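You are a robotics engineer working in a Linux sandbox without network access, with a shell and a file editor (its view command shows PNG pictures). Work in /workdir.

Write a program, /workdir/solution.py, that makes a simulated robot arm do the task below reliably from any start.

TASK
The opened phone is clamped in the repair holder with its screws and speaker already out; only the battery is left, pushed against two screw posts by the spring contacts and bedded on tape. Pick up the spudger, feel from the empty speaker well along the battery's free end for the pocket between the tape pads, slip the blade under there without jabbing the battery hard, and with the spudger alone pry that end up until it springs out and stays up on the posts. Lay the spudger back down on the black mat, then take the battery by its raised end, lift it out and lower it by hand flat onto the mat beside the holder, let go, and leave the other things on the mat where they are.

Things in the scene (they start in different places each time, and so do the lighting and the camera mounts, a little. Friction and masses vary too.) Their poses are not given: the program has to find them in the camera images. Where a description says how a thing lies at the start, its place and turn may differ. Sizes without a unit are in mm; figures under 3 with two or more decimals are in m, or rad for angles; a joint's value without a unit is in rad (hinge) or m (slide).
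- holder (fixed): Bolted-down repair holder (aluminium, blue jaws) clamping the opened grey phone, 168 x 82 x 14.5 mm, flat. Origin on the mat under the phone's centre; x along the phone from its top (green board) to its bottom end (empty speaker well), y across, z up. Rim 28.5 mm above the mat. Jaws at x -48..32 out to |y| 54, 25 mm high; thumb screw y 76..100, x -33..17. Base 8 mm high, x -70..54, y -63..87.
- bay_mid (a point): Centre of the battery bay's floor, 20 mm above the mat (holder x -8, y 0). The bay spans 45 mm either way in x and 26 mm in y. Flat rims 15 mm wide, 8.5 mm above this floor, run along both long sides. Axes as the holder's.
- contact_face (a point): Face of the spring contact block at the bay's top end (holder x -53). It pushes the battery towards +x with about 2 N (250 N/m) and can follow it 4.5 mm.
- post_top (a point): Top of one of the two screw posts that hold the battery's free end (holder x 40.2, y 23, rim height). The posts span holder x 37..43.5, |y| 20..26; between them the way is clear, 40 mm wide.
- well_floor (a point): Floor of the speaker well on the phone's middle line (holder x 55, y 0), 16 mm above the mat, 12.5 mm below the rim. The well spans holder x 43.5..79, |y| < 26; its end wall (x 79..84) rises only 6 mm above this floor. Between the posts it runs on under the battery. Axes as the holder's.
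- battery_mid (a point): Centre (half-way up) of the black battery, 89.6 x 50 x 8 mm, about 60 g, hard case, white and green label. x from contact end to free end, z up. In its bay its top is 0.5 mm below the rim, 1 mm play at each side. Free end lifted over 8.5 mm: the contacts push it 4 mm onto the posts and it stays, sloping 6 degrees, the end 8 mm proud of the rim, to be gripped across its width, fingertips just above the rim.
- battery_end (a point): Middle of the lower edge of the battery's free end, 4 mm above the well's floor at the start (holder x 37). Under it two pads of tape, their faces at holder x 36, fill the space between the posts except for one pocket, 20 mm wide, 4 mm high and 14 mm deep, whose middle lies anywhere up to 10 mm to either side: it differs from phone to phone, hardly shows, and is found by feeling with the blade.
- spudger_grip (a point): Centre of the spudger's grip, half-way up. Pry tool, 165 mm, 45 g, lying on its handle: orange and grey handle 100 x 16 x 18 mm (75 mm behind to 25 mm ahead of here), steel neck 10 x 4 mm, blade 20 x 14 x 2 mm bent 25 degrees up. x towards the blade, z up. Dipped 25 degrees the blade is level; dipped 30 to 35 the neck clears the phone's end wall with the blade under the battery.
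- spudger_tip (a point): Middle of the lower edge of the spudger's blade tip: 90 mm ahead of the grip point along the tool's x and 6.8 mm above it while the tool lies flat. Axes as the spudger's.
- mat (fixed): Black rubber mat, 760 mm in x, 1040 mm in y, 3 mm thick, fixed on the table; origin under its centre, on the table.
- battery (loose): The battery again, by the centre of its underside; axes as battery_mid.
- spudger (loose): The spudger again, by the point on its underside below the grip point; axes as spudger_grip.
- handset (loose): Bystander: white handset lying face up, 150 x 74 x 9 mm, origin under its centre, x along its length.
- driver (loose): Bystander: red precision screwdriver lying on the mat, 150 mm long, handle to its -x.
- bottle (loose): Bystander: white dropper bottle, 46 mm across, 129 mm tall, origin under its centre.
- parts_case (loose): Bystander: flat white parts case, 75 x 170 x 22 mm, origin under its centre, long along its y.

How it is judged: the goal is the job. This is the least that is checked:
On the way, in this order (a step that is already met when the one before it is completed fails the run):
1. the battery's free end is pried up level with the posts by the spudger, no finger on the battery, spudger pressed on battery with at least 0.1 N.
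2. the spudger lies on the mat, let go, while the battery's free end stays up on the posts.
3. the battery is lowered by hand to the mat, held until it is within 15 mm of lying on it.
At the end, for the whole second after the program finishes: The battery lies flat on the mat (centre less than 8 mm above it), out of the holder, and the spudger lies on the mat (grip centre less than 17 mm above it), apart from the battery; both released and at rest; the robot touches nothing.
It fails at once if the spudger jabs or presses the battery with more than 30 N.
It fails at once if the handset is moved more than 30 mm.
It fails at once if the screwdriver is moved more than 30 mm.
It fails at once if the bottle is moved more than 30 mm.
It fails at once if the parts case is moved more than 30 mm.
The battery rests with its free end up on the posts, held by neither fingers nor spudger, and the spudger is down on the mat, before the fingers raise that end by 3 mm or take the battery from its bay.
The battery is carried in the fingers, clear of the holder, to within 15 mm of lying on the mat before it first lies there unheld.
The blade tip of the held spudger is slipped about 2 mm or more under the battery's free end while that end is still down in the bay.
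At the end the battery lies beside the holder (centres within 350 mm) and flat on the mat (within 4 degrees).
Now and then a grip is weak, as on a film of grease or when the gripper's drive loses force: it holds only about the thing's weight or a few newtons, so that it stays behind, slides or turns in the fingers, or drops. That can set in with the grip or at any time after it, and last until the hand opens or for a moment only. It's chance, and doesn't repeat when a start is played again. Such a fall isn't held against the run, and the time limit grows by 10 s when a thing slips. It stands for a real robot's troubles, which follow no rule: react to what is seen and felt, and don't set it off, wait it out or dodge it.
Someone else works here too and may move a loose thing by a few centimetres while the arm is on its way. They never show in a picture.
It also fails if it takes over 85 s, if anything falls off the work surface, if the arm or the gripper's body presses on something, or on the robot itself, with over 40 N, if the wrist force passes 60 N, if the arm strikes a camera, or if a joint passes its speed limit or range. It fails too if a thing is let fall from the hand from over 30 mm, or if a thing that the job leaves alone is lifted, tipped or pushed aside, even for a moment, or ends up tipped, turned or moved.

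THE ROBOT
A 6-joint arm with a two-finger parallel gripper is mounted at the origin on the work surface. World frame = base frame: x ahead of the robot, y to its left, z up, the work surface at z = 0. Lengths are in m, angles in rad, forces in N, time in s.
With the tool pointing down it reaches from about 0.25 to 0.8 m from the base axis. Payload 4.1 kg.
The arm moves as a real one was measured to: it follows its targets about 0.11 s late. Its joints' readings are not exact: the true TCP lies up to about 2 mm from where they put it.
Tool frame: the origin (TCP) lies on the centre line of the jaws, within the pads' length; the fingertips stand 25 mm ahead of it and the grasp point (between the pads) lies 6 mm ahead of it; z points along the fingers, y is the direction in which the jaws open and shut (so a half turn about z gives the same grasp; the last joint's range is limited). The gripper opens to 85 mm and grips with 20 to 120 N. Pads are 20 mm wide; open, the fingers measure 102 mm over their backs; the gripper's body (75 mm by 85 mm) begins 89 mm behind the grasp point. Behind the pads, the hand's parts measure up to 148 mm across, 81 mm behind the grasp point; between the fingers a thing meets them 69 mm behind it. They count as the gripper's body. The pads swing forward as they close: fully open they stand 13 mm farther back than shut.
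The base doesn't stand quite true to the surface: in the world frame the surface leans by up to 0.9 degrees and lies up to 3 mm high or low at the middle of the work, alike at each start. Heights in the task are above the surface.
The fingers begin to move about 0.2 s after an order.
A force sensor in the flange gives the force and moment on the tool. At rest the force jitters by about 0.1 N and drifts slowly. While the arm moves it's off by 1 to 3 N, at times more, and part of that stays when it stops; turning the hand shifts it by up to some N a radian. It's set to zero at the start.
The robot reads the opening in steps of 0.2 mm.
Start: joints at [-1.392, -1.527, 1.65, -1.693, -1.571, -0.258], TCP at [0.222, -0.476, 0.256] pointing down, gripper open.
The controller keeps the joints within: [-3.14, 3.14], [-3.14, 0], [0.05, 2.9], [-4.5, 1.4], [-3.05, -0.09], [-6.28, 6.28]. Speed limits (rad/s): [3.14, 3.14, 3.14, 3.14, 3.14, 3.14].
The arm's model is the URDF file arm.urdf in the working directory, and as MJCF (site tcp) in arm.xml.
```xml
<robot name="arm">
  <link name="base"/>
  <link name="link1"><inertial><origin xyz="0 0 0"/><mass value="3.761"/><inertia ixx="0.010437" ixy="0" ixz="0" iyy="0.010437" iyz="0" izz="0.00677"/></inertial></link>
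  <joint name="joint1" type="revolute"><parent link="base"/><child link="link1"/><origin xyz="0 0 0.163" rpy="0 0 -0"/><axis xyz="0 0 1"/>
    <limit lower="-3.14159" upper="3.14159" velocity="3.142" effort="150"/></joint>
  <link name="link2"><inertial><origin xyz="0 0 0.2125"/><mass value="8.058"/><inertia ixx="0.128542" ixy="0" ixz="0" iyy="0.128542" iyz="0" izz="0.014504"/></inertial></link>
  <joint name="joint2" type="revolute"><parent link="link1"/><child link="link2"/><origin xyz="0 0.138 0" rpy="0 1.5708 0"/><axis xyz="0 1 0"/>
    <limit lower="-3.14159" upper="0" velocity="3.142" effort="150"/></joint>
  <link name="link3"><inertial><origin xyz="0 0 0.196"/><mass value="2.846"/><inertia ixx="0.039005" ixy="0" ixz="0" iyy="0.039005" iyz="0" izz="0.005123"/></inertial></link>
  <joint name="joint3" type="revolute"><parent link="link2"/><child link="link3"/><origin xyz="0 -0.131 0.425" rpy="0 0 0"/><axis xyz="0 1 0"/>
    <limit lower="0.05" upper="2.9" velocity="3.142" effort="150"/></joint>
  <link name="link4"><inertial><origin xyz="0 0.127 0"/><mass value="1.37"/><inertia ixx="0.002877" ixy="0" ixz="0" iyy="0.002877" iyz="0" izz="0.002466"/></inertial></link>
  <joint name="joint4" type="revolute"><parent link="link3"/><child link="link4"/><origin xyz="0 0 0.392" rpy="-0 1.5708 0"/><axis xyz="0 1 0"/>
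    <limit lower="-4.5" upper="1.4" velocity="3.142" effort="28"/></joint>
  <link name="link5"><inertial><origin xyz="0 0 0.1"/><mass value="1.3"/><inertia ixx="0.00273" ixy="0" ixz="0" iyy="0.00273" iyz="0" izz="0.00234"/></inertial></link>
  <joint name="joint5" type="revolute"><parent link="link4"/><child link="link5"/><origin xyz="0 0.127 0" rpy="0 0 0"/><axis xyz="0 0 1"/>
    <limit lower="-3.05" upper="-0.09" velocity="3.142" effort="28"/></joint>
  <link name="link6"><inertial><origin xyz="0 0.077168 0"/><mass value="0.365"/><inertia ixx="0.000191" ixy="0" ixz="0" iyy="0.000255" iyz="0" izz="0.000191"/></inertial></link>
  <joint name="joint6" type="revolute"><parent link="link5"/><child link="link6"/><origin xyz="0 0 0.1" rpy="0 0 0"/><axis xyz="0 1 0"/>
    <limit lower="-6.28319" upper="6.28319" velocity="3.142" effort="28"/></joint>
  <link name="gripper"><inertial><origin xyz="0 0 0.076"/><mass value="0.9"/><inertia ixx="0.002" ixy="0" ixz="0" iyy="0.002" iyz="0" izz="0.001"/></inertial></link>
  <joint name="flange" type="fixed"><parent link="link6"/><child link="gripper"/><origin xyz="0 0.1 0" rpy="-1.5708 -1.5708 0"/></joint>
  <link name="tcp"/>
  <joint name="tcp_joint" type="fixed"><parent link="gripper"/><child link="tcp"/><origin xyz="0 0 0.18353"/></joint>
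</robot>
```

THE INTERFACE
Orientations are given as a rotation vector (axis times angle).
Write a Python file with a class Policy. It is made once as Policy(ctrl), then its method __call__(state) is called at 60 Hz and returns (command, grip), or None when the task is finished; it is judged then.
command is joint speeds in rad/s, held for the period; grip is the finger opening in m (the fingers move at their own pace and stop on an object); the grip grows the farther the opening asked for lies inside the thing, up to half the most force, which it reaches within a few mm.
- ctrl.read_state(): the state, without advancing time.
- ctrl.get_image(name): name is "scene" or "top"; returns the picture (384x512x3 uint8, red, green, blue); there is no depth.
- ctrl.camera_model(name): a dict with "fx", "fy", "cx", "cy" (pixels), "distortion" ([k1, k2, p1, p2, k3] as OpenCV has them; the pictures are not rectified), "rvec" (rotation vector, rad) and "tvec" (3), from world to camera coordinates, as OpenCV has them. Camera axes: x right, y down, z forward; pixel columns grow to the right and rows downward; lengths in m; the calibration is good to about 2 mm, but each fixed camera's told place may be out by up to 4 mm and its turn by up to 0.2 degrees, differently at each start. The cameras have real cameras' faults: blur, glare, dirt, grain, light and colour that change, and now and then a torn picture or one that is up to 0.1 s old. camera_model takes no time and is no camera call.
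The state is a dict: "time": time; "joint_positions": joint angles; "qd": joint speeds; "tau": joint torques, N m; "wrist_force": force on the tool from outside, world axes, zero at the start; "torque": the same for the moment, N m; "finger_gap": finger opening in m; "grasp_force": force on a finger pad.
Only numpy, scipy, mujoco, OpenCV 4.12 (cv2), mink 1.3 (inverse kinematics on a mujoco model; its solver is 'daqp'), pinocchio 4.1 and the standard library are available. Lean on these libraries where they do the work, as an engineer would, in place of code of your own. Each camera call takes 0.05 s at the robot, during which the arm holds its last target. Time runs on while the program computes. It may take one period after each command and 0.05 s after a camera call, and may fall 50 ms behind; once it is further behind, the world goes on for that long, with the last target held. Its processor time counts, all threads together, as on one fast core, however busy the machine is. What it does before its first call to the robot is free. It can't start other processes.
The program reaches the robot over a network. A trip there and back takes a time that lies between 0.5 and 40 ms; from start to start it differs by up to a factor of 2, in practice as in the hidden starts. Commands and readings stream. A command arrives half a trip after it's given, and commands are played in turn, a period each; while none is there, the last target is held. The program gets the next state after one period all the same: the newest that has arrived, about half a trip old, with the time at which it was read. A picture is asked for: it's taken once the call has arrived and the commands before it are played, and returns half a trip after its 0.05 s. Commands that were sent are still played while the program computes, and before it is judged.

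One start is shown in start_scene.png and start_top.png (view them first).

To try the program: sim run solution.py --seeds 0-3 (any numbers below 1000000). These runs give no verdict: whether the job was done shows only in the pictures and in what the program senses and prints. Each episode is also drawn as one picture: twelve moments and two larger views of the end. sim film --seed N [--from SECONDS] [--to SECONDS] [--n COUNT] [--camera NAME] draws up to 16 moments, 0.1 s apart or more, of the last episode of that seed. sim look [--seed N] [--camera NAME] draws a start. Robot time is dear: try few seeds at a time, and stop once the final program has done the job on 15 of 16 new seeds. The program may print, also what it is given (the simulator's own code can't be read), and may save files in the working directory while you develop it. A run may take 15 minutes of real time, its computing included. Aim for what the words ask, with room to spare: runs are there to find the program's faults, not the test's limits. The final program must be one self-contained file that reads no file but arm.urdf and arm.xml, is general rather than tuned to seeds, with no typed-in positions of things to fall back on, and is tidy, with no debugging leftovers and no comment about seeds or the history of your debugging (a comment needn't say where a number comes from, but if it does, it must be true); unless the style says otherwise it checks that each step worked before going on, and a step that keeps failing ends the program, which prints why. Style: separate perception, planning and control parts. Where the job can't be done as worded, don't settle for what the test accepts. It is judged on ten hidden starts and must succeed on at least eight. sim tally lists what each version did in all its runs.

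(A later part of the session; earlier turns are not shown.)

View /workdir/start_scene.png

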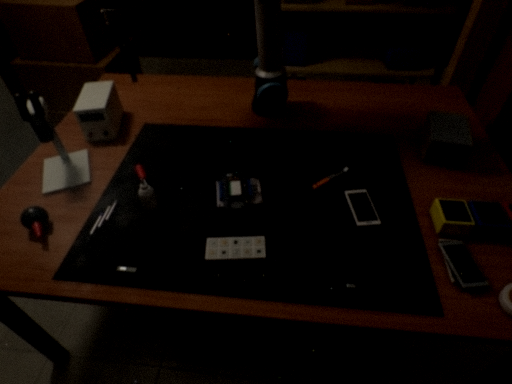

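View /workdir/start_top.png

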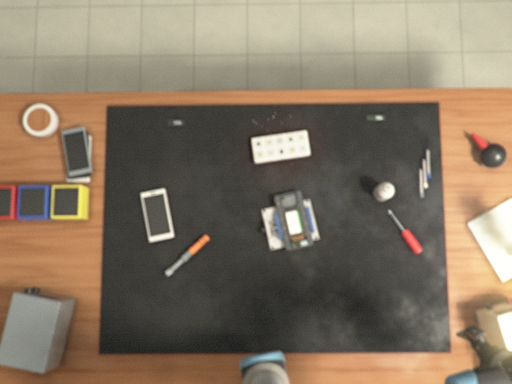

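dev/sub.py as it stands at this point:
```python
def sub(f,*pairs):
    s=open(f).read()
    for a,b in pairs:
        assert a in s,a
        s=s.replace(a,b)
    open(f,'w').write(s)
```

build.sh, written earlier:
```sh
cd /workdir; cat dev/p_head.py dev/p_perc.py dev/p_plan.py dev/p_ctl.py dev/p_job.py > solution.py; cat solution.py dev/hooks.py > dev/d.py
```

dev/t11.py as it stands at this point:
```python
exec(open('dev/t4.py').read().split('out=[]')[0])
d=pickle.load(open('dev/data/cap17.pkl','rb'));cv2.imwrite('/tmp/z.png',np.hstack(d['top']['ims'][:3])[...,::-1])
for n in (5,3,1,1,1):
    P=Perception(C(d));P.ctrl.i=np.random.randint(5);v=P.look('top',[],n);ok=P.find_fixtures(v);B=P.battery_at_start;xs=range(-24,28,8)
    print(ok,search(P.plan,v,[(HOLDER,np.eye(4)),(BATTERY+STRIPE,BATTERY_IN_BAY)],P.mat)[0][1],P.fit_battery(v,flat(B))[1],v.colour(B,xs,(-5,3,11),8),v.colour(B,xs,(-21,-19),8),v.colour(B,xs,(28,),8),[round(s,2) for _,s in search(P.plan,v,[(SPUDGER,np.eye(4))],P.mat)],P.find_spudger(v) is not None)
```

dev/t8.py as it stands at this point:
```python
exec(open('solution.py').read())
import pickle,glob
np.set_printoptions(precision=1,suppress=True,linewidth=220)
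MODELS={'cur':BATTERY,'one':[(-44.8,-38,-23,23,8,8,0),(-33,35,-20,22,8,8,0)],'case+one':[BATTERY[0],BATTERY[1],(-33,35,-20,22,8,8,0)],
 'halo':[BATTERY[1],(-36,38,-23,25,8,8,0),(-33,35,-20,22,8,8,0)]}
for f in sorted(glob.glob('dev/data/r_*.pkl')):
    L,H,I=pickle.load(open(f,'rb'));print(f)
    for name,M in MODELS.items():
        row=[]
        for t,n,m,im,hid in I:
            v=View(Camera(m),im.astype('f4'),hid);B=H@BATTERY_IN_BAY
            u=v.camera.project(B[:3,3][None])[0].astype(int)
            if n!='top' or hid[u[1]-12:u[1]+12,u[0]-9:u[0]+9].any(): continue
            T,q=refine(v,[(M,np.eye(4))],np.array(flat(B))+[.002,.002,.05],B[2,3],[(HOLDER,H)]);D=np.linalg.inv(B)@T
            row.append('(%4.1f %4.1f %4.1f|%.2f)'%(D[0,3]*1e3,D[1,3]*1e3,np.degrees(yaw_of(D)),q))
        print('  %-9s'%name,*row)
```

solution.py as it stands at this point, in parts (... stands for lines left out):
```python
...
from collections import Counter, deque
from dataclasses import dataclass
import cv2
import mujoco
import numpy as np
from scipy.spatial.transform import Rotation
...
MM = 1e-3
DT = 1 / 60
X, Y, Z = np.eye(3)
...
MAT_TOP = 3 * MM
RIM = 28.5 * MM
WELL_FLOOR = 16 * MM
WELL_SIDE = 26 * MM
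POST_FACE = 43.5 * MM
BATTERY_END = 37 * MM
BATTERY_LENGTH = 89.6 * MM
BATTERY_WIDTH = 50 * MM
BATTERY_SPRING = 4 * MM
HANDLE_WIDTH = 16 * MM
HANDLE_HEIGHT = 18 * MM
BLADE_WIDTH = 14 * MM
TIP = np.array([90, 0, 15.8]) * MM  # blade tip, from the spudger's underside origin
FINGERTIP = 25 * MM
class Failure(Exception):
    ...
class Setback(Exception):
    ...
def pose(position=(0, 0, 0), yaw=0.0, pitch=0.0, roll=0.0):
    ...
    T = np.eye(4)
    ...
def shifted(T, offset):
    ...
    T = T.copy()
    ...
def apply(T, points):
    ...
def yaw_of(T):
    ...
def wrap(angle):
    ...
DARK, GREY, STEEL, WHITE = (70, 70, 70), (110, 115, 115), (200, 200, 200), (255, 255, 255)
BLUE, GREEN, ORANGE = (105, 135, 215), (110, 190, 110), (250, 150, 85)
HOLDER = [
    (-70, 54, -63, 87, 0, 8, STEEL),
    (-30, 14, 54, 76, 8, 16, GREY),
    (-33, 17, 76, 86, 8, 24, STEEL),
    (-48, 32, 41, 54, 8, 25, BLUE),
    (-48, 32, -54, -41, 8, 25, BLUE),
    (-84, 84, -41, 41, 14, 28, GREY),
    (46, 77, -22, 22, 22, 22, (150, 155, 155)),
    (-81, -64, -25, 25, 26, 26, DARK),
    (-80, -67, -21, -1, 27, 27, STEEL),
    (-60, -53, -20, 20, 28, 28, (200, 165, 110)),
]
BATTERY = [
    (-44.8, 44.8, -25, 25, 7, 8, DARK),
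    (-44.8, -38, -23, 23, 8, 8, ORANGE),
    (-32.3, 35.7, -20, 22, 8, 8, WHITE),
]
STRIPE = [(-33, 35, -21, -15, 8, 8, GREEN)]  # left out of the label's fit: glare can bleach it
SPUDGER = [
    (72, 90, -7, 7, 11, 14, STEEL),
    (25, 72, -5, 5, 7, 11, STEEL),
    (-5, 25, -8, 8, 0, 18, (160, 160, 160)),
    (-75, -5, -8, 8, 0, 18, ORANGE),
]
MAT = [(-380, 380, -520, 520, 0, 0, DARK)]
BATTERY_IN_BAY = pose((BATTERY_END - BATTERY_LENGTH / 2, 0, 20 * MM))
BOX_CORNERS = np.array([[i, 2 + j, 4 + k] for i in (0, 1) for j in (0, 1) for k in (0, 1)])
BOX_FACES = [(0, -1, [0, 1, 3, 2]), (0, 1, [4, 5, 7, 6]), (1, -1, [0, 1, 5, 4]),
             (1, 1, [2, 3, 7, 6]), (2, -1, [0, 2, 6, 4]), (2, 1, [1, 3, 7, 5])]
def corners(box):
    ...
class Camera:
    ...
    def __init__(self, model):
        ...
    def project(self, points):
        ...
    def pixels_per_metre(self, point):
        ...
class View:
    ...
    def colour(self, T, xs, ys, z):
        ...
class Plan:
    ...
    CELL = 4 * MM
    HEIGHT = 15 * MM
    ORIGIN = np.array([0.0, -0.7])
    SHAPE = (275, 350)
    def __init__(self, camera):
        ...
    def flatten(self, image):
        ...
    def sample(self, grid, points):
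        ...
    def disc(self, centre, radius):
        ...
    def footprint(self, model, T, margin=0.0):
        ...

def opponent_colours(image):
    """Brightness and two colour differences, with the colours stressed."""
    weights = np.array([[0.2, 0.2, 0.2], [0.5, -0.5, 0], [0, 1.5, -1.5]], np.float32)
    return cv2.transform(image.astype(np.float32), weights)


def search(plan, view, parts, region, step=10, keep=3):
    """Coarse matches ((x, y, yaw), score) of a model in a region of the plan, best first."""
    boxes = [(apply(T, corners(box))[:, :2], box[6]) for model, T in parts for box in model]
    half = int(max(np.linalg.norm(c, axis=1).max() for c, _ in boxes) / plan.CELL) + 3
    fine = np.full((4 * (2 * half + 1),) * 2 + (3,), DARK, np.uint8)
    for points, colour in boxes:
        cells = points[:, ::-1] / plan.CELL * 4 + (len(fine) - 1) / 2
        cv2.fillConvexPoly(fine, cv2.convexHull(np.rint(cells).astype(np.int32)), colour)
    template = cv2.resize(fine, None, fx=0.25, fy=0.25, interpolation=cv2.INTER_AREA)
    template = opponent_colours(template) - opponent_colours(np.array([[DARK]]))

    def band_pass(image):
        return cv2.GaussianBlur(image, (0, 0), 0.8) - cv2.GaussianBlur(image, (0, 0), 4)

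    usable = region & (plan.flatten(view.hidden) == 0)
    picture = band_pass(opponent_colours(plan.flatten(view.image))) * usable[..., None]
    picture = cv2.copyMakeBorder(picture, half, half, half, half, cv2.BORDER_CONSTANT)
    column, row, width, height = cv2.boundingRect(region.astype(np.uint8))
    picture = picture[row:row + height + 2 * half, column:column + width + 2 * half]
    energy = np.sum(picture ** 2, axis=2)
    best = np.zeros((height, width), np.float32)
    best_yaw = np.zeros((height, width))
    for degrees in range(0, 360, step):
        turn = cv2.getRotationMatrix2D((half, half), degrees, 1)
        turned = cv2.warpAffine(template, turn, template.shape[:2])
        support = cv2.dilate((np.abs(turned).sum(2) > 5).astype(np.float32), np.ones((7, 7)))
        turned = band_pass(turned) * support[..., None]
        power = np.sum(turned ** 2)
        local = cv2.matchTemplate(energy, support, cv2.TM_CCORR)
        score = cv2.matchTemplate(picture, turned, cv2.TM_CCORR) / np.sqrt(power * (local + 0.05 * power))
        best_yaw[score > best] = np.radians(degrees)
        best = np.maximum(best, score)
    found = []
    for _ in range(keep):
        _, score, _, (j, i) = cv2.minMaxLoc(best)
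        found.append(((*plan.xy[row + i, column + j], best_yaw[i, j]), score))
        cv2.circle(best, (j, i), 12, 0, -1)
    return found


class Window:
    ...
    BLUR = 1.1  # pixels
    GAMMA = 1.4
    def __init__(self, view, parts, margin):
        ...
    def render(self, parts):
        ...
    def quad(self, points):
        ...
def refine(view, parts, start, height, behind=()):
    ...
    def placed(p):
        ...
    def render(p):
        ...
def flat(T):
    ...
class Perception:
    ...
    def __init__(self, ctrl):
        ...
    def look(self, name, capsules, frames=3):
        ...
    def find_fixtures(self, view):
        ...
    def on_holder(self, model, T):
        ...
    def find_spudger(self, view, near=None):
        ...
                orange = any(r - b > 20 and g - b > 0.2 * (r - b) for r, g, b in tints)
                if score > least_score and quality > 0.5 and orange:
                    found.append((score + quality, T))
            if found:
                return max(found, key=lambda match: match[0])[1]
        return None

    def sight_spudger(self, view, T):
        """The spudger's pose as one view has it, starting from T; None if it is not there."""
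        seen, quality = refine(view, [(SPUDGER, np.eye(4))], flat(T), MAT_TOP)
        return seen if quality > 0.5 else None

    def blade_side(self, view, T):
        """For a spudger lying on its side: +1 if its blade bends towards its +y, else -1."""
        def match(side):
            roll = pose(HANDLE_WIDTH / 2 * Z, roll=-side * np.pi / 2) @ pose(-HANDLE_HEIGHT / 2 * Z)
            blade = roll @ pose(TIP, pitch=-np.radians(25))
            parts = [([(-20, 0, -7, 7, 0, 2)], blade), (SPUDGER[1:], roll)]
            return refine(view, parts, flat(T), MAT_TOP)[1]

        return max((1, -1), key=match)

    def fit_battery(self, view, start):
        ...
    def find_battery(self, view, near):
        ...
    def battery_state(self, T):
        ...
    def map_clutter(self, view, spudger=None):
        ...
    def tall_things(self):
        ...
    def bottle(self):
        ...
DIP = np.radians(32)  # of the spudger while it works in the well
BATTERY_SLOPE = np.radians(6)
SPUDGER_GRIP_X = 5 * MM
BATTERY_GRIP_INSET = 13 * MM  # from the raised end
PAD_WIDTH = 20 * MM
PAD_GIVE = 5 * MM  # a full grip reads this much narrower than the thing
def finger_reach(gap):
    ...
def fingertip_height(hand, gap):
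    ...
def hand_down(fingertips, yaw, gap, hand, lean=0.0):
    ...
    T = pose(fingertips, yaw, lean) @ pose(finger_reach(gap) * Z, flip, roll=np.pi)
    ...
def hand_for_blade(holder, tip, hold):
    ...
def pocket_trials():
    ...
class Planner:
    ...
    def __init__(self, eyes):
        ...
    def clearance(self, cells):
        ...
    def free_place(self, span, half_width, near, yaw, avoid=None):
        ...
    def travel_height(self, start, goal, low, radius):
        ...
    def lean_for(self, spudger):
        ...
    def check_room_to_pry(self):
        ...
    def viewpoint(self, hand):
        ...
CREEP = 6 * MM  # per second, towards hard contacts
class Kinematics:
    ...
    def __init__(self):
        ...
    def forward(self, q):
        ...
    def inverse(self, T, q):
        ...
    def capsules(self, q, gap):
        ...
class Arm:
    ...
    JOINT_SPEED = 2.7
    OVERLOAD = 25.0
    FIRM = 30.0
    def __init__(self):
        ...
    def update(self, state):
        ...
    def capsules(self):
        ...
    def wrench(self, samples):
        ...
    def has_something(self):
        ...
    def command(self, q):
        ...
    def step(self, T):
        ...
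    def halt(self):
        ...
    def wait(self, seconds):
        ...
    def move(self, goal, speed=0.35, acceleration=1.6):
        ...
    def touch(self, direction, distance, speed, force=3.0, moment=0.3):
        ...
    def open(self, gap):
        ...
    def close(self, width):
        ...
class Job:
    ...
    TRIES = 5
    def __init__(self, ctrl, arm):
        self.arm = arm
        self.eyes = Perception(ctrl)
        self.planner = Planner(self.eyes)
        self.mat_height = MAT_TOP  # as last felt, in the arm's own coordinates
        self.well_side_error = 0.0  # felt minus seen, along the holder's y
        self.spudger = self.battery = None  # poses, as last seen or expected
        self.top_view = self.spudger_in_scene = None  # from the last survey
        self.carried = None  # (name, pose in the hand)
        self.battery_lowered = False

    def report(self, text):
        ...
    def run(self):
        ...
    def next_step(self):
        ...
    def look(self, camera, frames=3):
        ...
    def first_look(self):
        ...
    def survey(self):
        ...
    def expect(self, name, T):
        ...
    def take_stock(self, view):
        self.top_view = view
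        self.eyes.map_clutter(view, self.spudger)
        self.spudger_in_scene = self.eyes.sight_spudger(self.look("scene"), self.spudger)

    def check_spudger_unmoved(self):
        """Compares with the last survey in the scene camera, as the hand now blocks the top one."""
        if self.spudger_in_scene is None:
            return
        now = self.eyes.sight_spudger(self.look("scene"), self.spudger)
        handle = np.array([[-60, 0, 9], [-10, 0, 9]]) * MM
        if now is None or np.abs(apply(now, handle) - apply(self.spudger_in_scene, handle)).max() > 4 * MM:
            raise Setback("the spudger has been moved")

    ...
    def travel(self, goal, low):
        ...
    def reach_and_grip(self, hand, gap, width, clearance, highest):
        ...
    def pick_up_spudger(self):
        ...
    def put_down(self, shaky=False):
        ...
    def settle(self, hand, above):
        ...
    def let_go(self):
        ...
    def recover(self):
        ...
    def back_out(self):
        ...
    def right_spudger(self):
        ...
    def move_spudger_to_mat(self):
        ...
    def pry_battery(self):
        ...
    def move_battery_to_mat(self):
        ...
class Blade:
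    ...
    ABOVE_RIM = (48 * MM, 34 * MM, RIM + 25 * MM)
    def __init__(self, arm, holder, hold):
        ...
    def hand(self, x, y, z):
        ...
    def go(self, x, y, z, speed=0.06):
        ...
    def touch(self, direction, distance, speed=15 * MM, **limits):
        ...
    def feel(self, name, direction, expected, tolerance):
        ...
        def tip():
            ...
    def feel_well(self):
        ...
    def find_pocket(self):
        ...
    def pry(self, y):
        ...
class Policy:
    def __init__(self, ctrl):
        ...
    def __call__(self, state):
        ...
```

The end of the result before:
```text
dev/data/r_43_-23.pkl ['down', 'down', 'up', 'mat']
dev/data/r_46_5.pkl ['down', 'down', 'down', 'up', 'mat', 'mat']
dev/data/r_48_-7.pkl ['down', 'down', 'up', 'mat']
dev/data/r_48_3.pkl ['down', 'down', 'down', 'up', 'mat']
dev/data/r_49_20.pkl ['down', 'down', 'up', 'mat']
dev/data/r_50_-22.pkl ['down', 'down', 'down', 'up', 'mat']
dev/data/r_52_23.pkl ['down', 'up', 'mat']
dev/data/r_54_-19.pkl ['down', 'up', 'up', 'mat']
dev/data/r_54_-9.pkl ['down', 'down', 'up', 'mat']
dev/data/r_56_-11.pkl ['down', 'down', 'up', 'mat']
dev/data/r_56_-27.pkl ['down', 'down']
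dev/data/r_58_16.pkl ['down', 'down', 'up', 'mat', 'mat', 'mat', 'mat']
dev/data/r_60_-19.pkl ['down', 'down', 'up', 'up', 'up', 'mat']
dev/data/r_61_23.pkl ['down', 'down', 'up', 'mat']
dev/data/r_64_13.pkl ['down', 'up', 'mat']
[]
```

```bash
cd /workdir; sim run solution.py --seeds 2000-2007 | grep -v -E 'battery: down|printed|drawn'
```

```text
seed 2000: ran (74.51 s, 1.95 s of it while the program computed)
  peaks (forces smoothed over 0.04 s; joint_speed as a share of its limit): {'wrist_N': 11.34, 'joint_speed': 0.72}; upsets: ['spudger was moved 18 mm at 2.6 s']
     19.1 s  pry_battery: the blade does not feel the post where it should be
     36.6 s  the grip is not firm; opened to grip again
     49.2 s  blade in the pocket at y = 4.5 mm
     59.0 s  battery: up
     72.5 s  battery: mat
     72.5 s  done: battery and spudger lie on the mat
seed 2001: ran (45.62 s, 1.63 s of it while the program computed)
  peaks (forces smoothed over 0.04 s; joint_speed as a share of its limit): {'wrist_N': 11.03, 'joint_speed': 0.81}
     23.1 s  blade in the pocket at y = -4.5 mm
     32.8 s  battery: up
     43.6 s  battery: mat
     43.6 s  done: battery and spudger lie on the mat
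seed 2002: ran (40.88 s, 1.55 s of it while the program computed)
  peaks (forces smoothed over 0.04 s; joint_speed as a share of its limit): {'wrist_N': 10.58, 'joint_speed': 0.84}
     19.5 s  blade in the pocket at y = 4.5 mm
     28.1 s  battery: up
     38.9 s  battery: mat
     38.9 s  done: battery and spudger lie on the mat
seed 2003: ran (44.96 s, 1.61 s of it while the program computed)
  peaks (forces smoothed over 0.04 s; joint_speed as a share of its limit): {'wrist_N': 9.38, 'joint_speed': 0.79}
     23.4 s  blade in the pocket at y = -9.0 mm
     32.0 s  battery: up
     43.0 s  battery: mat
     43.0 s  done: battery and spudger lie on the mat
seed 2004: ran (43.93 s, 1.95 s of it while the program computed)
  peaks (forces smoothed over 0.04 s; joint_speed as a share of its limit): {'wrist_N': 12.96, 'joint_speed': 0.71}; upsets: ['spudger was moved 35 mm at 2.4 s']
      3.3 s  pry_battery: the spudger has been moved
     22.6 s  blade in the pocket at y = 4.5 mm
     31.1 s  battery: up
     42.0 s  battery: mat
     42.0 s  done: battery and spudger lie on the mat
seed 2005: ran (42.65 s, 1.82 s of it while the program computed)
  peaks (forces smoothed over 0.04 s; joint_speed as a share of its limit): {'wrist_N': 11.42, 'joint_speed': 0.57}; upsets: ['spudger was moved 27 mm at 2.0 s']
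      2.6 s  pry_battery: the spudger has been moved
     21.0 s  blade in the pocket at y = 9.0 mm
     29.8 s  battery: up
     40.7 s  battery: mat
     40.7 s  done: battery and spudger lie on the mat
seed 2006: ran (45.03 s, 1.98 s of it while the program computed)
  peaks (forces smoothed over 0.04 s; joint_speed as a share of its limit): {'wrist_N': 10.18, 'joint_speed': 0.83}; upsets: ['spudger was moved 24 mm at 2.3 s']
      3.1 s  pry_battery: the spudger has been moved
     22.2 s  blade in the pocket at y = 9.0 mm
     32.1 s  battery: up
     43.0 s  battery: mat
     43.0 s  done: battery and spudger lie on the mat
seed 2007: ran (44.95 s, 1.99 s of it while the program computed)
  peaks (forces smoothed over 0.04 s; joint_speed as a share of its limit): {'wrist_N': 12.36, 'joint_speed': 0.75}; upsets: ['spudger was moved 34 mm at 2.4 s']
      3.2 s  pry_battery: the spudger has been moved
     23.5 s  blade in the pocket at y = 0.0 mm
     32.0 s  battery: up
     43.0 s  battery: mat
     43.0 s  done: battery and spudger lie on the mat
8 run
```

```bash
cd /workdir; cp dev/d.py dev/i.py; cat >> dev/i.py <<'E'
_c=Job.check_spudger_unmoved
def chk(s):
    print(s.spudger_in_scene is None, np.array(flat(s.spudger))*1e3)
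    s.look('scene')
    raise Failure('over')
Job.check_spudger_unmoved=chk
E
sim run dev/i.py --seeds 2000 | tail -7; f=$(ls -t dev/data/r_*|head -1); python - $f <<'E'
exec(open('solution.py').read())
import pickle,sys
class C:
    def camera_model(s,n): return M[n]
L,H,I=pickle.load(open(sys.argv[1],'rb'));M={n:m for t,n,m,_,_ in I};P=Perception(C())
V=[(t,n,View(Camera(m),im.astype('f4'),hid)) for t,n,m,im,hid in I];P.find_fixtures(V[0][2]);S=P.find_spudger(V[0][2]);o=[]
for t,n,v in V:
    T,q=refine(v,[(SPUDGER,np.eye(4))],flat(S),MAT_TOP);print(t,n,q,np.array(flat(T))-flat(S))
    u=v.camera.project(S[:3,3][None])[0];im=255*(v.image/255)**(.5 if n=='scene' else 1);im[...,2]+=40*v.hidden
    o.append(cv2.resize(cv2.getRectSubPix(im,(100,100),tuple(map(float,u))),None,fx=5,fy=5,interpolation=cv2.INTER_CUBIC))
cv2.imwrite('/tmp/z.png',np.hstack(o)[...,::-1].clip(0,255).astype('u1'))
E
```

View /tmp/z.png

```text
  printed:
      0.0 s  battery: down
    False [ 437.3  207.9 2256.2]
      3.6 s  giving up: over
         dev/data/r_56_-23.pkl mat 3.0
seed 2000 drawn, picture: /workdir/pics/film_55_2000.png
1 run
0.0 top 0.9676901400254834 [ 2.70374147e-05  8.30381792e-05 -1.66239139e-03]
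0.0 scene 0.9697569584663464 [ 0.00513638  0.00277963 -0.02351127]
3.5833 scene 0.8206904392135912 [ 0.00402942  0.00506158 -0.06959016]
```

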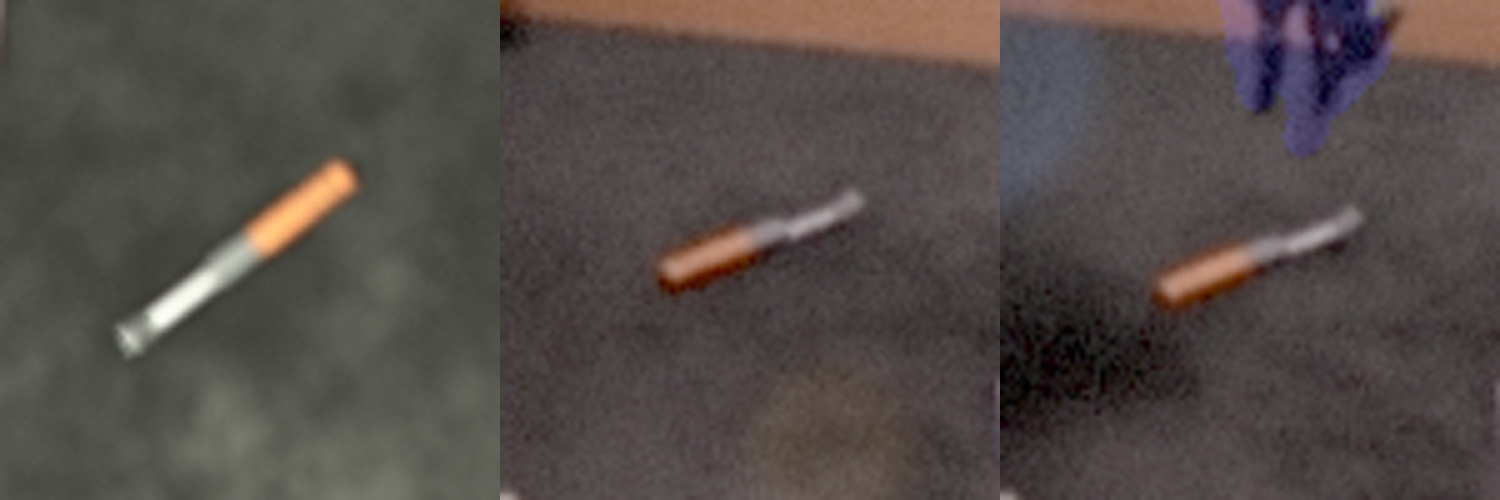

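```bash
cd /workdir/dev; python - <<'E'
from sub import sub
s=open('p_perc.py').read()
a=s.index('    def sight_spudger');b=s.index('    def blade_side')
s=s[:a]+'''    def spudger_shift(self, before, now, T):
        """By how many pixels the spudger's picture at T has shifted between two views, and how alike it is."""
        reach = 12
        outline = before.camera.project(apply(T, np.vstack([corners(box) for box in SPUDGER])))
        mask = np.zeros(before.hidden.shape, np.uint8)
        cv2.fillConvexPoly(mask, cv2.convexHull(np.rint(outline).astype(np.int32)), 1)
        mask = cv2.dilate(mask, np.ones((9, 9))) * (1 - before.hidden) * (1 - now.hidden)
        x, y, width, height = cv2.boundingRect(mask)
        if width == 0:
            return 0.0, 1.0
        old, new = (band_pass(opponent_colours(view.image)) * (1 - view.hidden)[..., None] for view in (before, now))
        patch = (old * mask[..., None])[y:y + height, x:x + width]
        new = cv2.copyMakeBorder(new, reach, reach, reach, reach, cv2.BORDER_CONSTANT)
        area = new[y:y + height + 2 * reach, x:x + width + 2 * reach]
        _, peak, _, (column, row) = cv2.minMaxLoc(cv2.matchTemplate(area, patch, cv2.TM_CCORR))
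        match = area[row:row + height, column:column + width] * mask[y:y + height, x:x + width, None]
        return np.hypot(column - reach, row - reach), peak / (np.linalg.norm(patch) * np.linalg.norm(match) + 1e-6)

'''+s[b:]
open('p_perc.py','w').write(s)
sub('p_perc.py',("""    def band_pass(image):
        return cv2.GaussianBlur(image, (0, 0), 0.8) - cv2.GaussianBlur(image, (0, 0), 4)

""",""),("def search(","""def band_pass(image):
    return cv2.GaussianBlur(image, (0, 0), 0.8) - cv2.GaussianBlur(image, (0, 0), 4)


def search("""))
E
cd ..; sh dev/build.sh; python - <<'E'
exec(open('solution.py').read())
import pickle,glob
class C:
    def camera_model(s,n): return M[n]
for f in sorted(glob.glob('dev/data/r_*.pkl')):
    L,H,I=pickle.load(open(f,'rb'));M={n:m for t,n,m,_,_ in I};P=Perception(C())
    V=[(t,n,View(Camera(m),im.astype('f4'),hid)) for t,n,m,im,hid in I];P.find_fixtures(V[0][2]);o=[]
    for a,b,c in zip(V,V[1:],V[2:]):
        if (a[1],b[1],c[1])==('top','scene','scene'): o.append('t%.0f: %.1f %.2f'%(c[0],*P.spudger_shift(b[2],c[2],P.find_spudger(a[2]))))
    print(f,o)
E
```

```text
dev/data/r_43_-23.pkl ['t4: 0.0 0.99', 't12: 0.0 0.99']
dev/data/r_46_5.pkl ['t3: 0.0 0.99', 't14: 0.0 0.95', 't18: 0.0 0.98']
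dev/data/r_48_-7.pkl ['t4: 0.0 0.98', 't28: 0.0 0.98']
dev/data/r_48_3.pkl ['t3: 0.0 0.99', 't34: 0.0 1.00']
dev/data/r_49_20.pkl ['t3: 3.6 0.94', 't6: 0.0 1.00']
dev/data/r_50_-22.pkl ['t3: 8.1 0.96', 't6: 0.0 1.00', 't32: 0.0 1.00']
dev/data/r_52_23.pkl ['t3: 0.0 0.99']
dev/data/r_54_-19.pkl ['t4: 0.0 0.99']
dev/data/r_54_-9.pkl ['t4: 7.3 0.96', 't7: 0.0 1.00']
dev/data/r_56_-11.pkl ['t3: 0.0 1.00', 't10: 0.0 1.00']
dev/data/r_56_-23.pkl ['t4: 3.0 0.97']
dev/data/r_56_-27.pkl ['t4: 0.0 1.00']
dev/data/r_58_16.pkl ['t3: 5.0 0.99', 't6: 0.0 1.00']
dev/data/r_60_-19.pkl ['t4: 5.0 0.99', 't7: 0.0 1.00']
dev/data/r_61_23.pkl ['t3: 7.2 0.97', 't9: 0.0 1.00']
dev/data/r_64_13.pkl ['t3: 0.0 0.97']
```

```bash
cd /workdir/dev; python - <<'E'
from sub import sub
s=open('p_job.py').read()
a=s.index('        if self.spudger_in_scene is None:');b=s.index('            raise Setback("the spudger has been moved")')
s=s[:a]+'''        shift, likeness = self.eyes.spudger_shift(self.scene_view, self.look("scene"), self.spudger)
        if shift > 1.2 or likeness < 0.6:
'''+s[b:]
open('p_job.py','w').write(s)
sub('p_job.py',("self.top_view = self.spudger_in_scene = None","self.top_view = self.scene_view = None"),
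("""        self.top_view = view
""","""        self.top_view, self.scene_view = view, self.look("scene")
"""),("""        self.spudger_in_scene = self.eyes.sight_spudger(self.look("scene"), self.spudger)
""",""))
sub('p_perc.py',("By how many pixels the spudger's picture at T has shifted between two views, and how alike it is.","How many pixels the spudger at T has shifted between two views, and how alike it looks."),
("""        old, new = (band_pass(opponent_colours(view.image)) * (1 - view.hidden)[..., None] for view in (before, now))
""","""        old, new = (band_pass(opponent_colours(view.image)) * (1 - view.hidden)[..., None]
                    for view in (before, now))
"""),("""        return np.hypot(column - reach, row - reach), peak / (np.linalg.norm(patch) * np.linalg.norm(match) + 1e-6)
""","""        likeness = peak / (np.linalg.norm(patch) * np.linalg.norm(match) + 1e-6)
        return np.hypot(column - reach, row - reach), likeness
"""))
E
cd ..; sh dev/build.sh; for n in $(grep -oE '^[A-Z_]+ =' solution.py | tr -d ' =') $(grep -oP 'def \K\w+' solution.py); do [ $(grep -cw -- $n solution.py) -lt 2 ] && echo unused $n; done; grep -niE 'seed|debug' solution.py; sim run solution.py --seeds 3000-3007 | grep -v -E 'battery: down|printed'
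```

```text
unused __call__
seed 3000: ran (50.24 s, 1.78 s of it while the program computed)
  peaks (forces smoothed over 0.04 s; joint_speed as a share of its limit): {'wrist_N': 10.4, 'joint_speed': 0.76}; upsets: ['spudger was moved 17 mm at 2.6 s']
      3.6 s  pry_battery: the spudger has been moved
     27.8 s  blade in the pocket at y = 0.0 mm
     37.6 s  battery: up
     48.3 s  battery: mat
     48.3 s  done: battery and spudger lie on the mat
seed 3001: ran (42.59 s, 1.49 s of it while the program computed)
  peaks (forces smoothed over 0.04 s; joint_speed as a share of its limit): {'wrist_N': 13.02, 'joint_speed': 0.85}
     21.5 s  blade in the pocket at y = 0.0 mm
     29.9 s  battery: up
     40.6 s  battery: mat
     40.6 s  done: battery and spudger lie on the mat
seed 3002: ran (42.47 s, 1.52 s of it while the program computed)
  peaks (forces smoothed over 0.04 s; joint_speed as a share of its limit): {'wrist_N': 12.51, 'joint_speed': 0.73}
     21.2 s  blade in the pocket at y = -4.5 mm
     29.7 s  battery: up
     40.5 s  battery: mat
     40.5 s  done: battery and spudger lie on the mat
seed 3003: ran (46.82 s, 1.48 s of it while the program computed)
  peaks (forces smoothed over 0.04 s; joint_speed as a share of its limit): {'wrist_N': 12.83, 'joint_speed': 0.8}
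     22.3 s  blade in the pocket at y = 4.5 mm
     32.0 s  battery: up
     44.9 s  battery: mat
     44.9 s  done: battery and spudger lie on the mat
seed 3004: ran (41.63 s, 1.57 s of it while the program computed)
  peaks (forces smoothed over 0.04 s; joint_speed as a share of its limit): {'wrist_N': 10.82, 'joint_speed': 0.59}
     19.6 s  blade in the pocket at y = 9.0 mm
     28.4 s  battery: up
     39.6 s  battery: mat
     39.6 s  done: battery and spudger lie on the mat
seed 3005: ran (61.12 s, 2.28 s of it while the program computed)
  peaks (forces smoothed over 0.04 s; joint_speed as a share of its limit): {'wrist_N': 27.28, 'joint_speed': 0.54}; upsets: ['spudger was moved 35 mm at 2.8 s']
      3.7 s  pry_battery: the spudger has been moved
     13.2 s  the grip is not firm; opened to grip again
     16.4 s  pry_battery: the grip has gone weak
     19.0 s  it hangs 10 mm low; pressing it level
     39.3 s  blade in the pocket at y = 9.0 mm
     48.1 s  battery: up
     59.2 s  battery: mat
     59.2 s  done: battery and spudger lie on the mat
seed 3006: ran (43.48 s, 1.84 s of it while the program computed)
  peaks (forces smoothed over 0.04 s; joint_speed as a share of its limit): {'wrist_N': 10.96, 'joint_speed': 0.79}; upsets: ['spudger was moved 27 mm at 2.6 s']
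      3.5 s  pry_battery: the spudger has been moved
     22.0 s  blade in the pocket at y = 9.0 mm
     30.7 s  battery: up
     41.5 s  battery: mat
     41.5 s  done: battery and spudger lie on the mat
seed 3007: ran (47.93 s, 2.8 s of it while the program computed)
  peaks (forces smoothed over 0.04 s; joint_speed as a share of its limit): {'wrist_N': 12.05, 'joint_speed': 0.83}; upsets: ['spudger was moved 22 mm at 3.5 s']
      4.1 s  pry_battery: the spudger has been moved
     26.0 s  blade in the pocket at y = 4.5 mm
     34.7 s  battery: up
     46.0 s  battery: mat
     46.0 s  done: battery and spudger lie on the mat
seed 3000 drawn, picture: /workdir/pics/film_63_3000.png
seed 3001 drawn, picture: /workdir/pics/film_63_3001.png
seed 3002 drawn, picture: /workdir/pics/film_63_3002.png
seed 3003 drawn, picture: /workdir/pics/film_63_3003.png
seed 3004 drawn, picture: /workdir/pics/film_63_3004.png
seed 3005 drawn, picture: /workdir/pics/film_63_3005.png
seed 3006 drawn, picture: /workdir/pics/film_63_3006.png
seed 3007 drawn, picture: /workdir/pics/film_63_3007.png
8 run
```

```bash
cd /workdir; sim run solution.py --seeds 3008-3015 | grep -v -E 'battery: down|printed'
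```

```text
seed 3008: ran (44.38 s, 1.98 s of it while the program computed)
  peaks (forces smoothed over 0.04 s; joint_speed as a share of its limit): {'wrist_N': 11.54, 'joint_speed': 0.8}; upsets: ['spudger was moved 26 mm at 2.4 s']
      3.3 s  pry_battery: the spudger has been moved
     22.9 s  blade in the pocket at y = 9.0 mm
     31.5 s  battery: up
     42.4 s  battery: mat
     42.4 s  done: battery and spudger lie on the mat
seed 3009: ran (44.17 s, 1.89 s of it while the program computed)
  peaks (forces smoothed over 0.04 s; joint_speed as a share of its limit): {'wrist_N': 14.6, 'joint_speed': 0.82}; upsets: ['spudger was moved 21 mm at 2.0 s']
      2.8 s  pry_battery: the spudger has been moved
     22.7 s  blade in the pocket at y = 4.5 mm
     31.1 s  battery: up
     42.2 s  battery: mat
     42.2 s  done: battery and spudger lie on the mat
seed 3010: ran (46.66 s, 1.93 s of it while the program computed)
  peaks (forces smoothed over 0.04 s; joint_speed as a share of its limit): {'wrist_N': 11.38, 'joint_speed': 0.78}; upsets: ['spudger was moved 18 mm at 2.5 s']
      3.5 s  pry_battery: the spudger has been moved
     23.9 s  blade in the pocket at y = 4.5 mm
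     33.7 s  battery: up
     44.7 s  battery: mat
     44.7 s  done: battery and spudger lie on the mat
seed 3011: ran (44.82 s, 1.93 s of it while the program computed)
  peaks (forces smoothed over 0.04 s; joint_speed as a share of its limit): {'wrist_N': 11.14, 'joint_speed': 0.52}; upsets: ['spudger was moved 27 mm at 1.9 s']
      2.7 s  pry_battery: the spudger has been moved
     23.3 s  blade in the pocket at y = 0.0 mm
     31.9 s  battery: up
     42.8 s  battery: mat
     42.8 s  done: battery and spudger lie on the mat
seed 3012: ran (44.63 s, 1.5 s of it while the program computed)
  peaks (forces smoothed over 0.04 s; joint_speed as a share of its limit): {'wrist_N': 11.91, 'joint_speed': 0.82}
      9.8 s  the grip is not firm; opened to grip again
     23.6 s  blade in the pocket at y = 0.0 mm
     32.3 s  battery: up
     42.6 s  battery: mat
     42.6 s  done: battery and spudger lie on the mat
seed 3013: ran (2.69 s, 0.78 s of it while the program computed)
  peaks (forces smoothed over 0.04 s; joint_speed as a share of its limit): {'wrist_N': 0.02, 'joint_speed': 0.0}
      0.0 s  giving up: the bottle stands where the spudger's handle has to go
seed 3014: ran (48.14 s, 1.81 s of it while the program computed)
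  peaks (forces smoothed over 0.04 s; joint_speed as a share of its limit): {'wrist_N': 11.81, 'joint_speed': 0.85}; upsets: ['spudger was moved 22 mm at 2.9 s']
      4.3 s  pry_battery: the spudger has been moved
     26.2 s  blade in the pocket at y = -9.0 mm
     34.8 s  battery: up
     46.2 s  battery: mat
     46.2 s  done: battery and spudger lie on the mat
seed 3015: ran (46.3 s, 1.77 s of it while the program computed)
  peaks (forces smoothed over 0.04 s; joint_speed as a share of its limit): {'wrist_N': 13.21, 'joint_speed': 0.81}; upsets: ['spudger was moved 17 mm at 2.6 s']
      3.6 s  pry_battery: the spudger has been moved
     24.7 s  blade in the pocket at y = 0.0 mm
     33.6 s  battery: up
     44.4 s  battery: mat
     44.4 s  done: battery and spudger lie on the mat
seed 3008 drawn, picture: /workdir/pics/film_71_3008.png
seed 3009 drawn, picture: /workdir/pics/film_71_3009.png
seed 3010 drawn, picture: /workdir/pics/film_71_3010.png
seed 3011 drawn, picture: /workdir/pics/film_71_3011.png
seed 3012 drawn, picture: /workdir/pics/film_71_3012.png
seed 3013 drawn, picture: /workdir/pics/film_71_3013.png
seed 3014 drawn, picture: /workdir/pics/film_71_3014.png
seed 3015 drawn, picture: /workdir/pics/film_71_3015.png
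8 run
```

```bash
cd /workdir; python - <<'E'
import cv2,glob,numpy as np
o=[]
for s in range(3000,3016):
    im=cv2.imread(glob.glob(f'pics/film_*_{s}.png')[0]);c=im[-360:-50,90:520].copy();cv2.putText(c,str(s),(30,40),0,.6,(0,255,0),2);o.append(c)
cv2.imwrite('/tmp/z.png',np.vstack([np.hstack(o[r*4:r*4+4]) for r in range(4)]))
E
sim tally solution.py
```

View /tmp/z.png

View /workdir/pics/film_63_3005.png

```text
version 1, dev/cap.py: 18 runs, on seeds 0-11,108,117,128,144,149,1001; peak wrist force 0 N, highest fall 0 mm, largest shift of a thing to be left alone 0 mm
version 2, dev/x.py: 1 runs, on seeds 0; peak wrist force 13 N, highest fall 0 mm, largest shift of a thing to be left alone 0 mm
version 3, dev/d.py: 2 runs, on seeds 1-2; peak wrist force 22 N, highest fall 0 mm, largest shift of a thing to be left alone 0 mm
version 4, dev/d.py: 6 runs, on seeds 3-8; peak wrist force 14 N, highest fall 0 mm, largest shift of a thing to be left alone 0 mm
version 5, dev/i.py: 4 runs, on seeds 9-11,117; peak wrist force 47 N, highest fall 38 mm, largest shift of a thing to be left alone 2 mm
version 6, dev/i.py: 2 runs, on seeds 9,11; peak wrist force 27 N, highest fall 169 mm, largest shift of a thing to be left alone 0 mm
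version 7, dev/i.py: 3 runs, on seeds 12-14; peak wrist force 11 N, highest fall 0 mm, largest shift of a thing to be left alone 0 mm
version 8, dev/i.py: 2 runs, on seeds 13-14; peak wrist force 12 N, highest fall 0 mm, largest shift of a thing to be left alone 0 mm
version 9, solution.py: 8 runs, on seeds 1000-1007; peak wrist force 13 N, highest fall 0 mm, largest shift of a thing to be left alone 0 mm
version 10, solution.py: 8 runs, on seeds 2000-2007; peak wrist force 13 N, highest fall 0 mm, largest shift of a thing to be left alone 0 mm
version 11, dev/i.py: 1 runs, on seeds 2000; peak wrist force 1 N, highest fall 0 mm, largest shift of a thing to be left alone 0 mm
version 12, solution.py as it stands: 16 runs, on seeds 3000-3015; peak wrist force 27 N, highest fall 0 mm, largest shift of a thing to be left alone 0 mm
```

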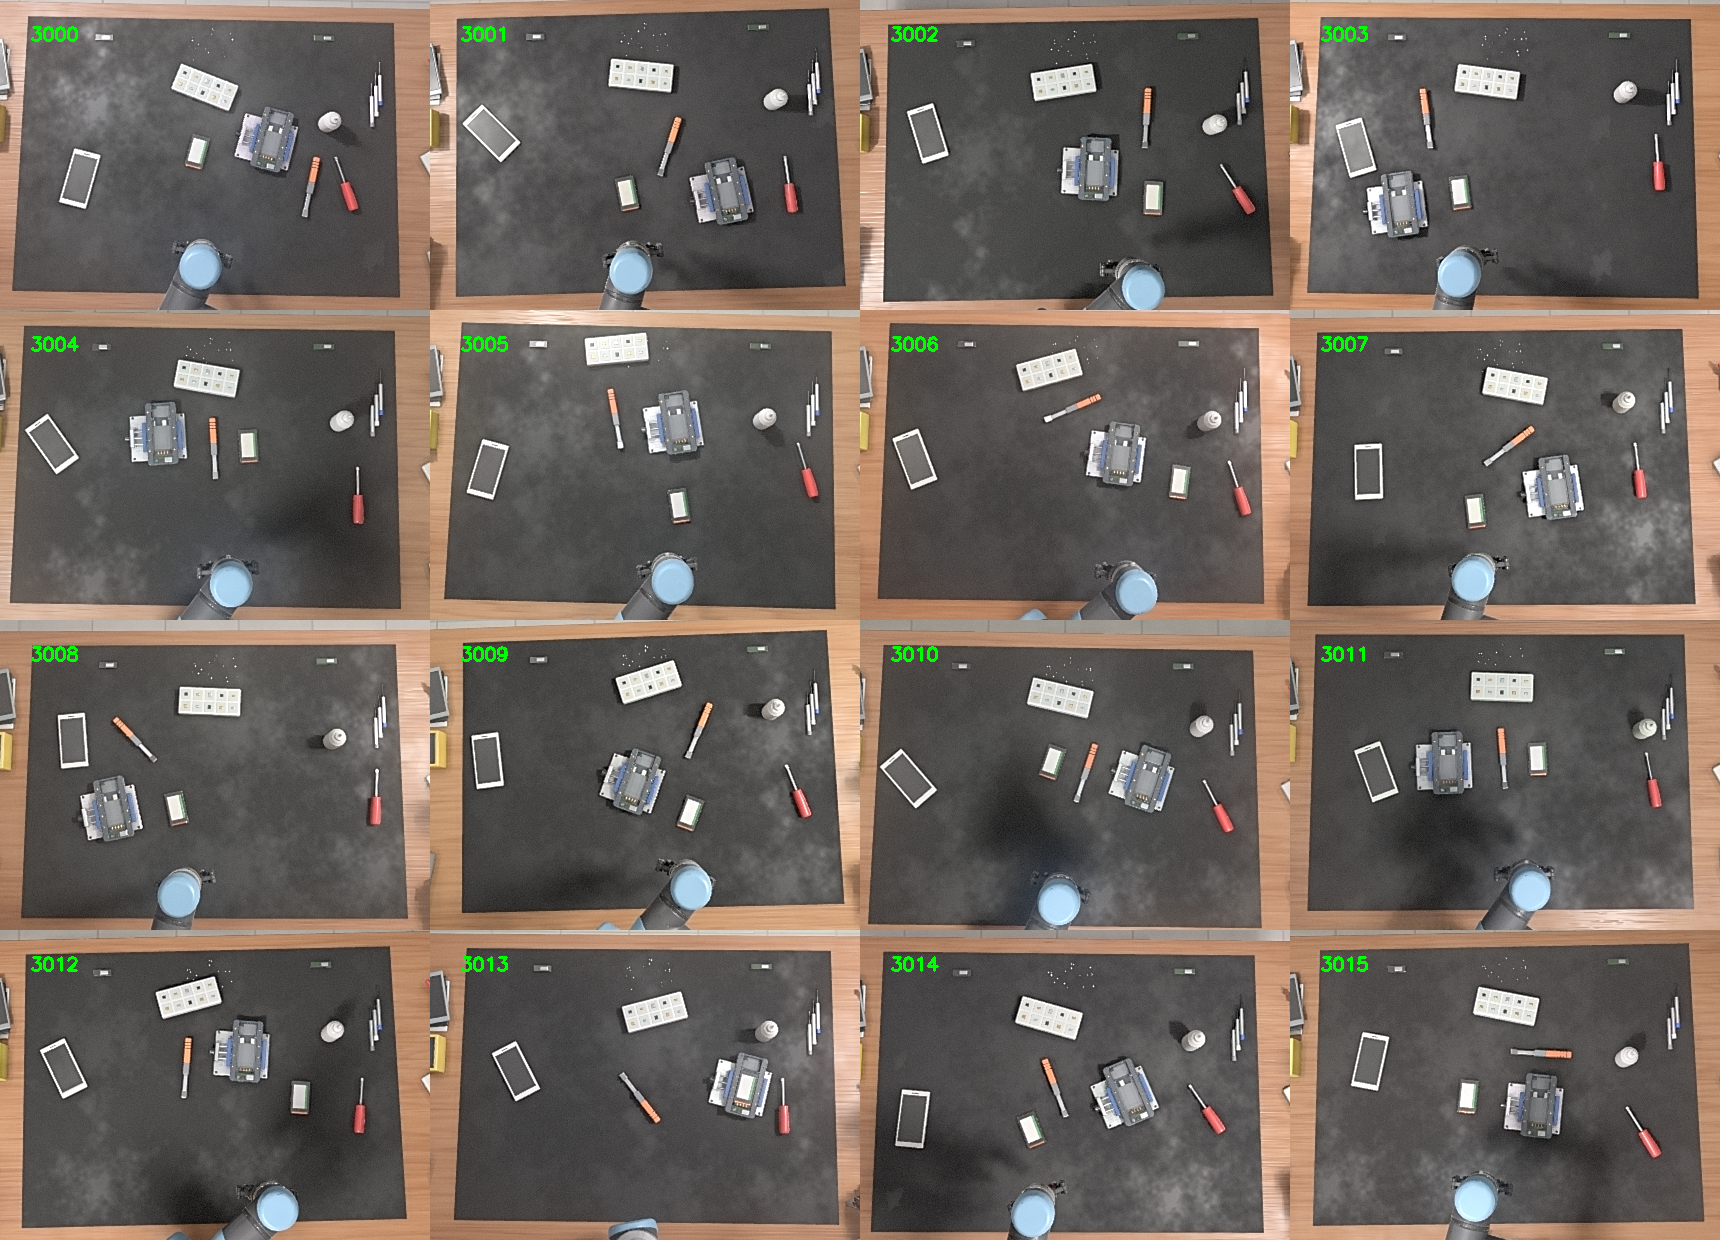

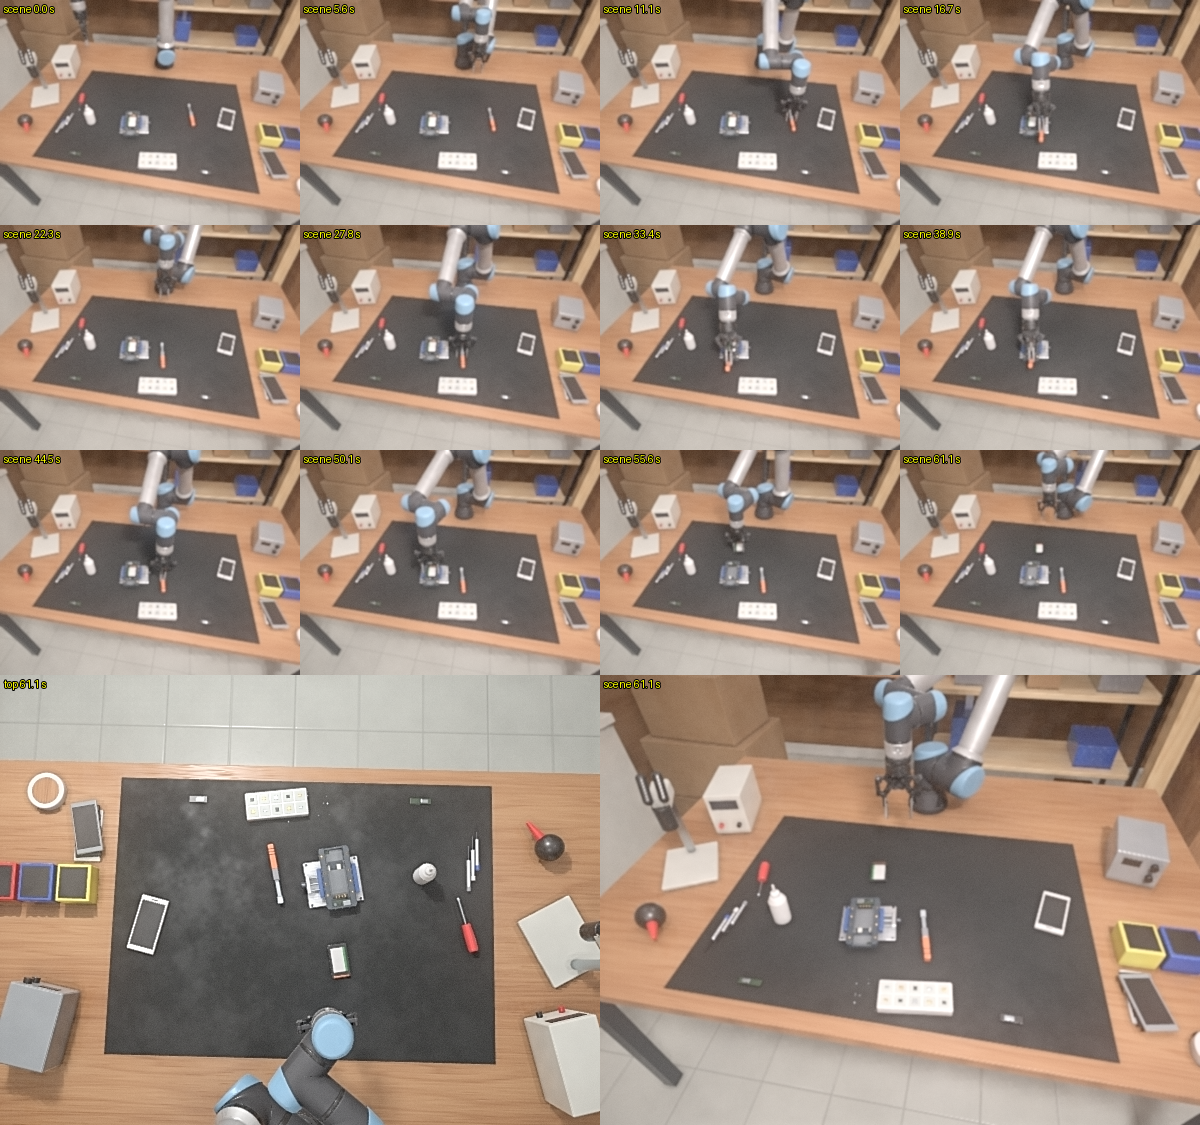

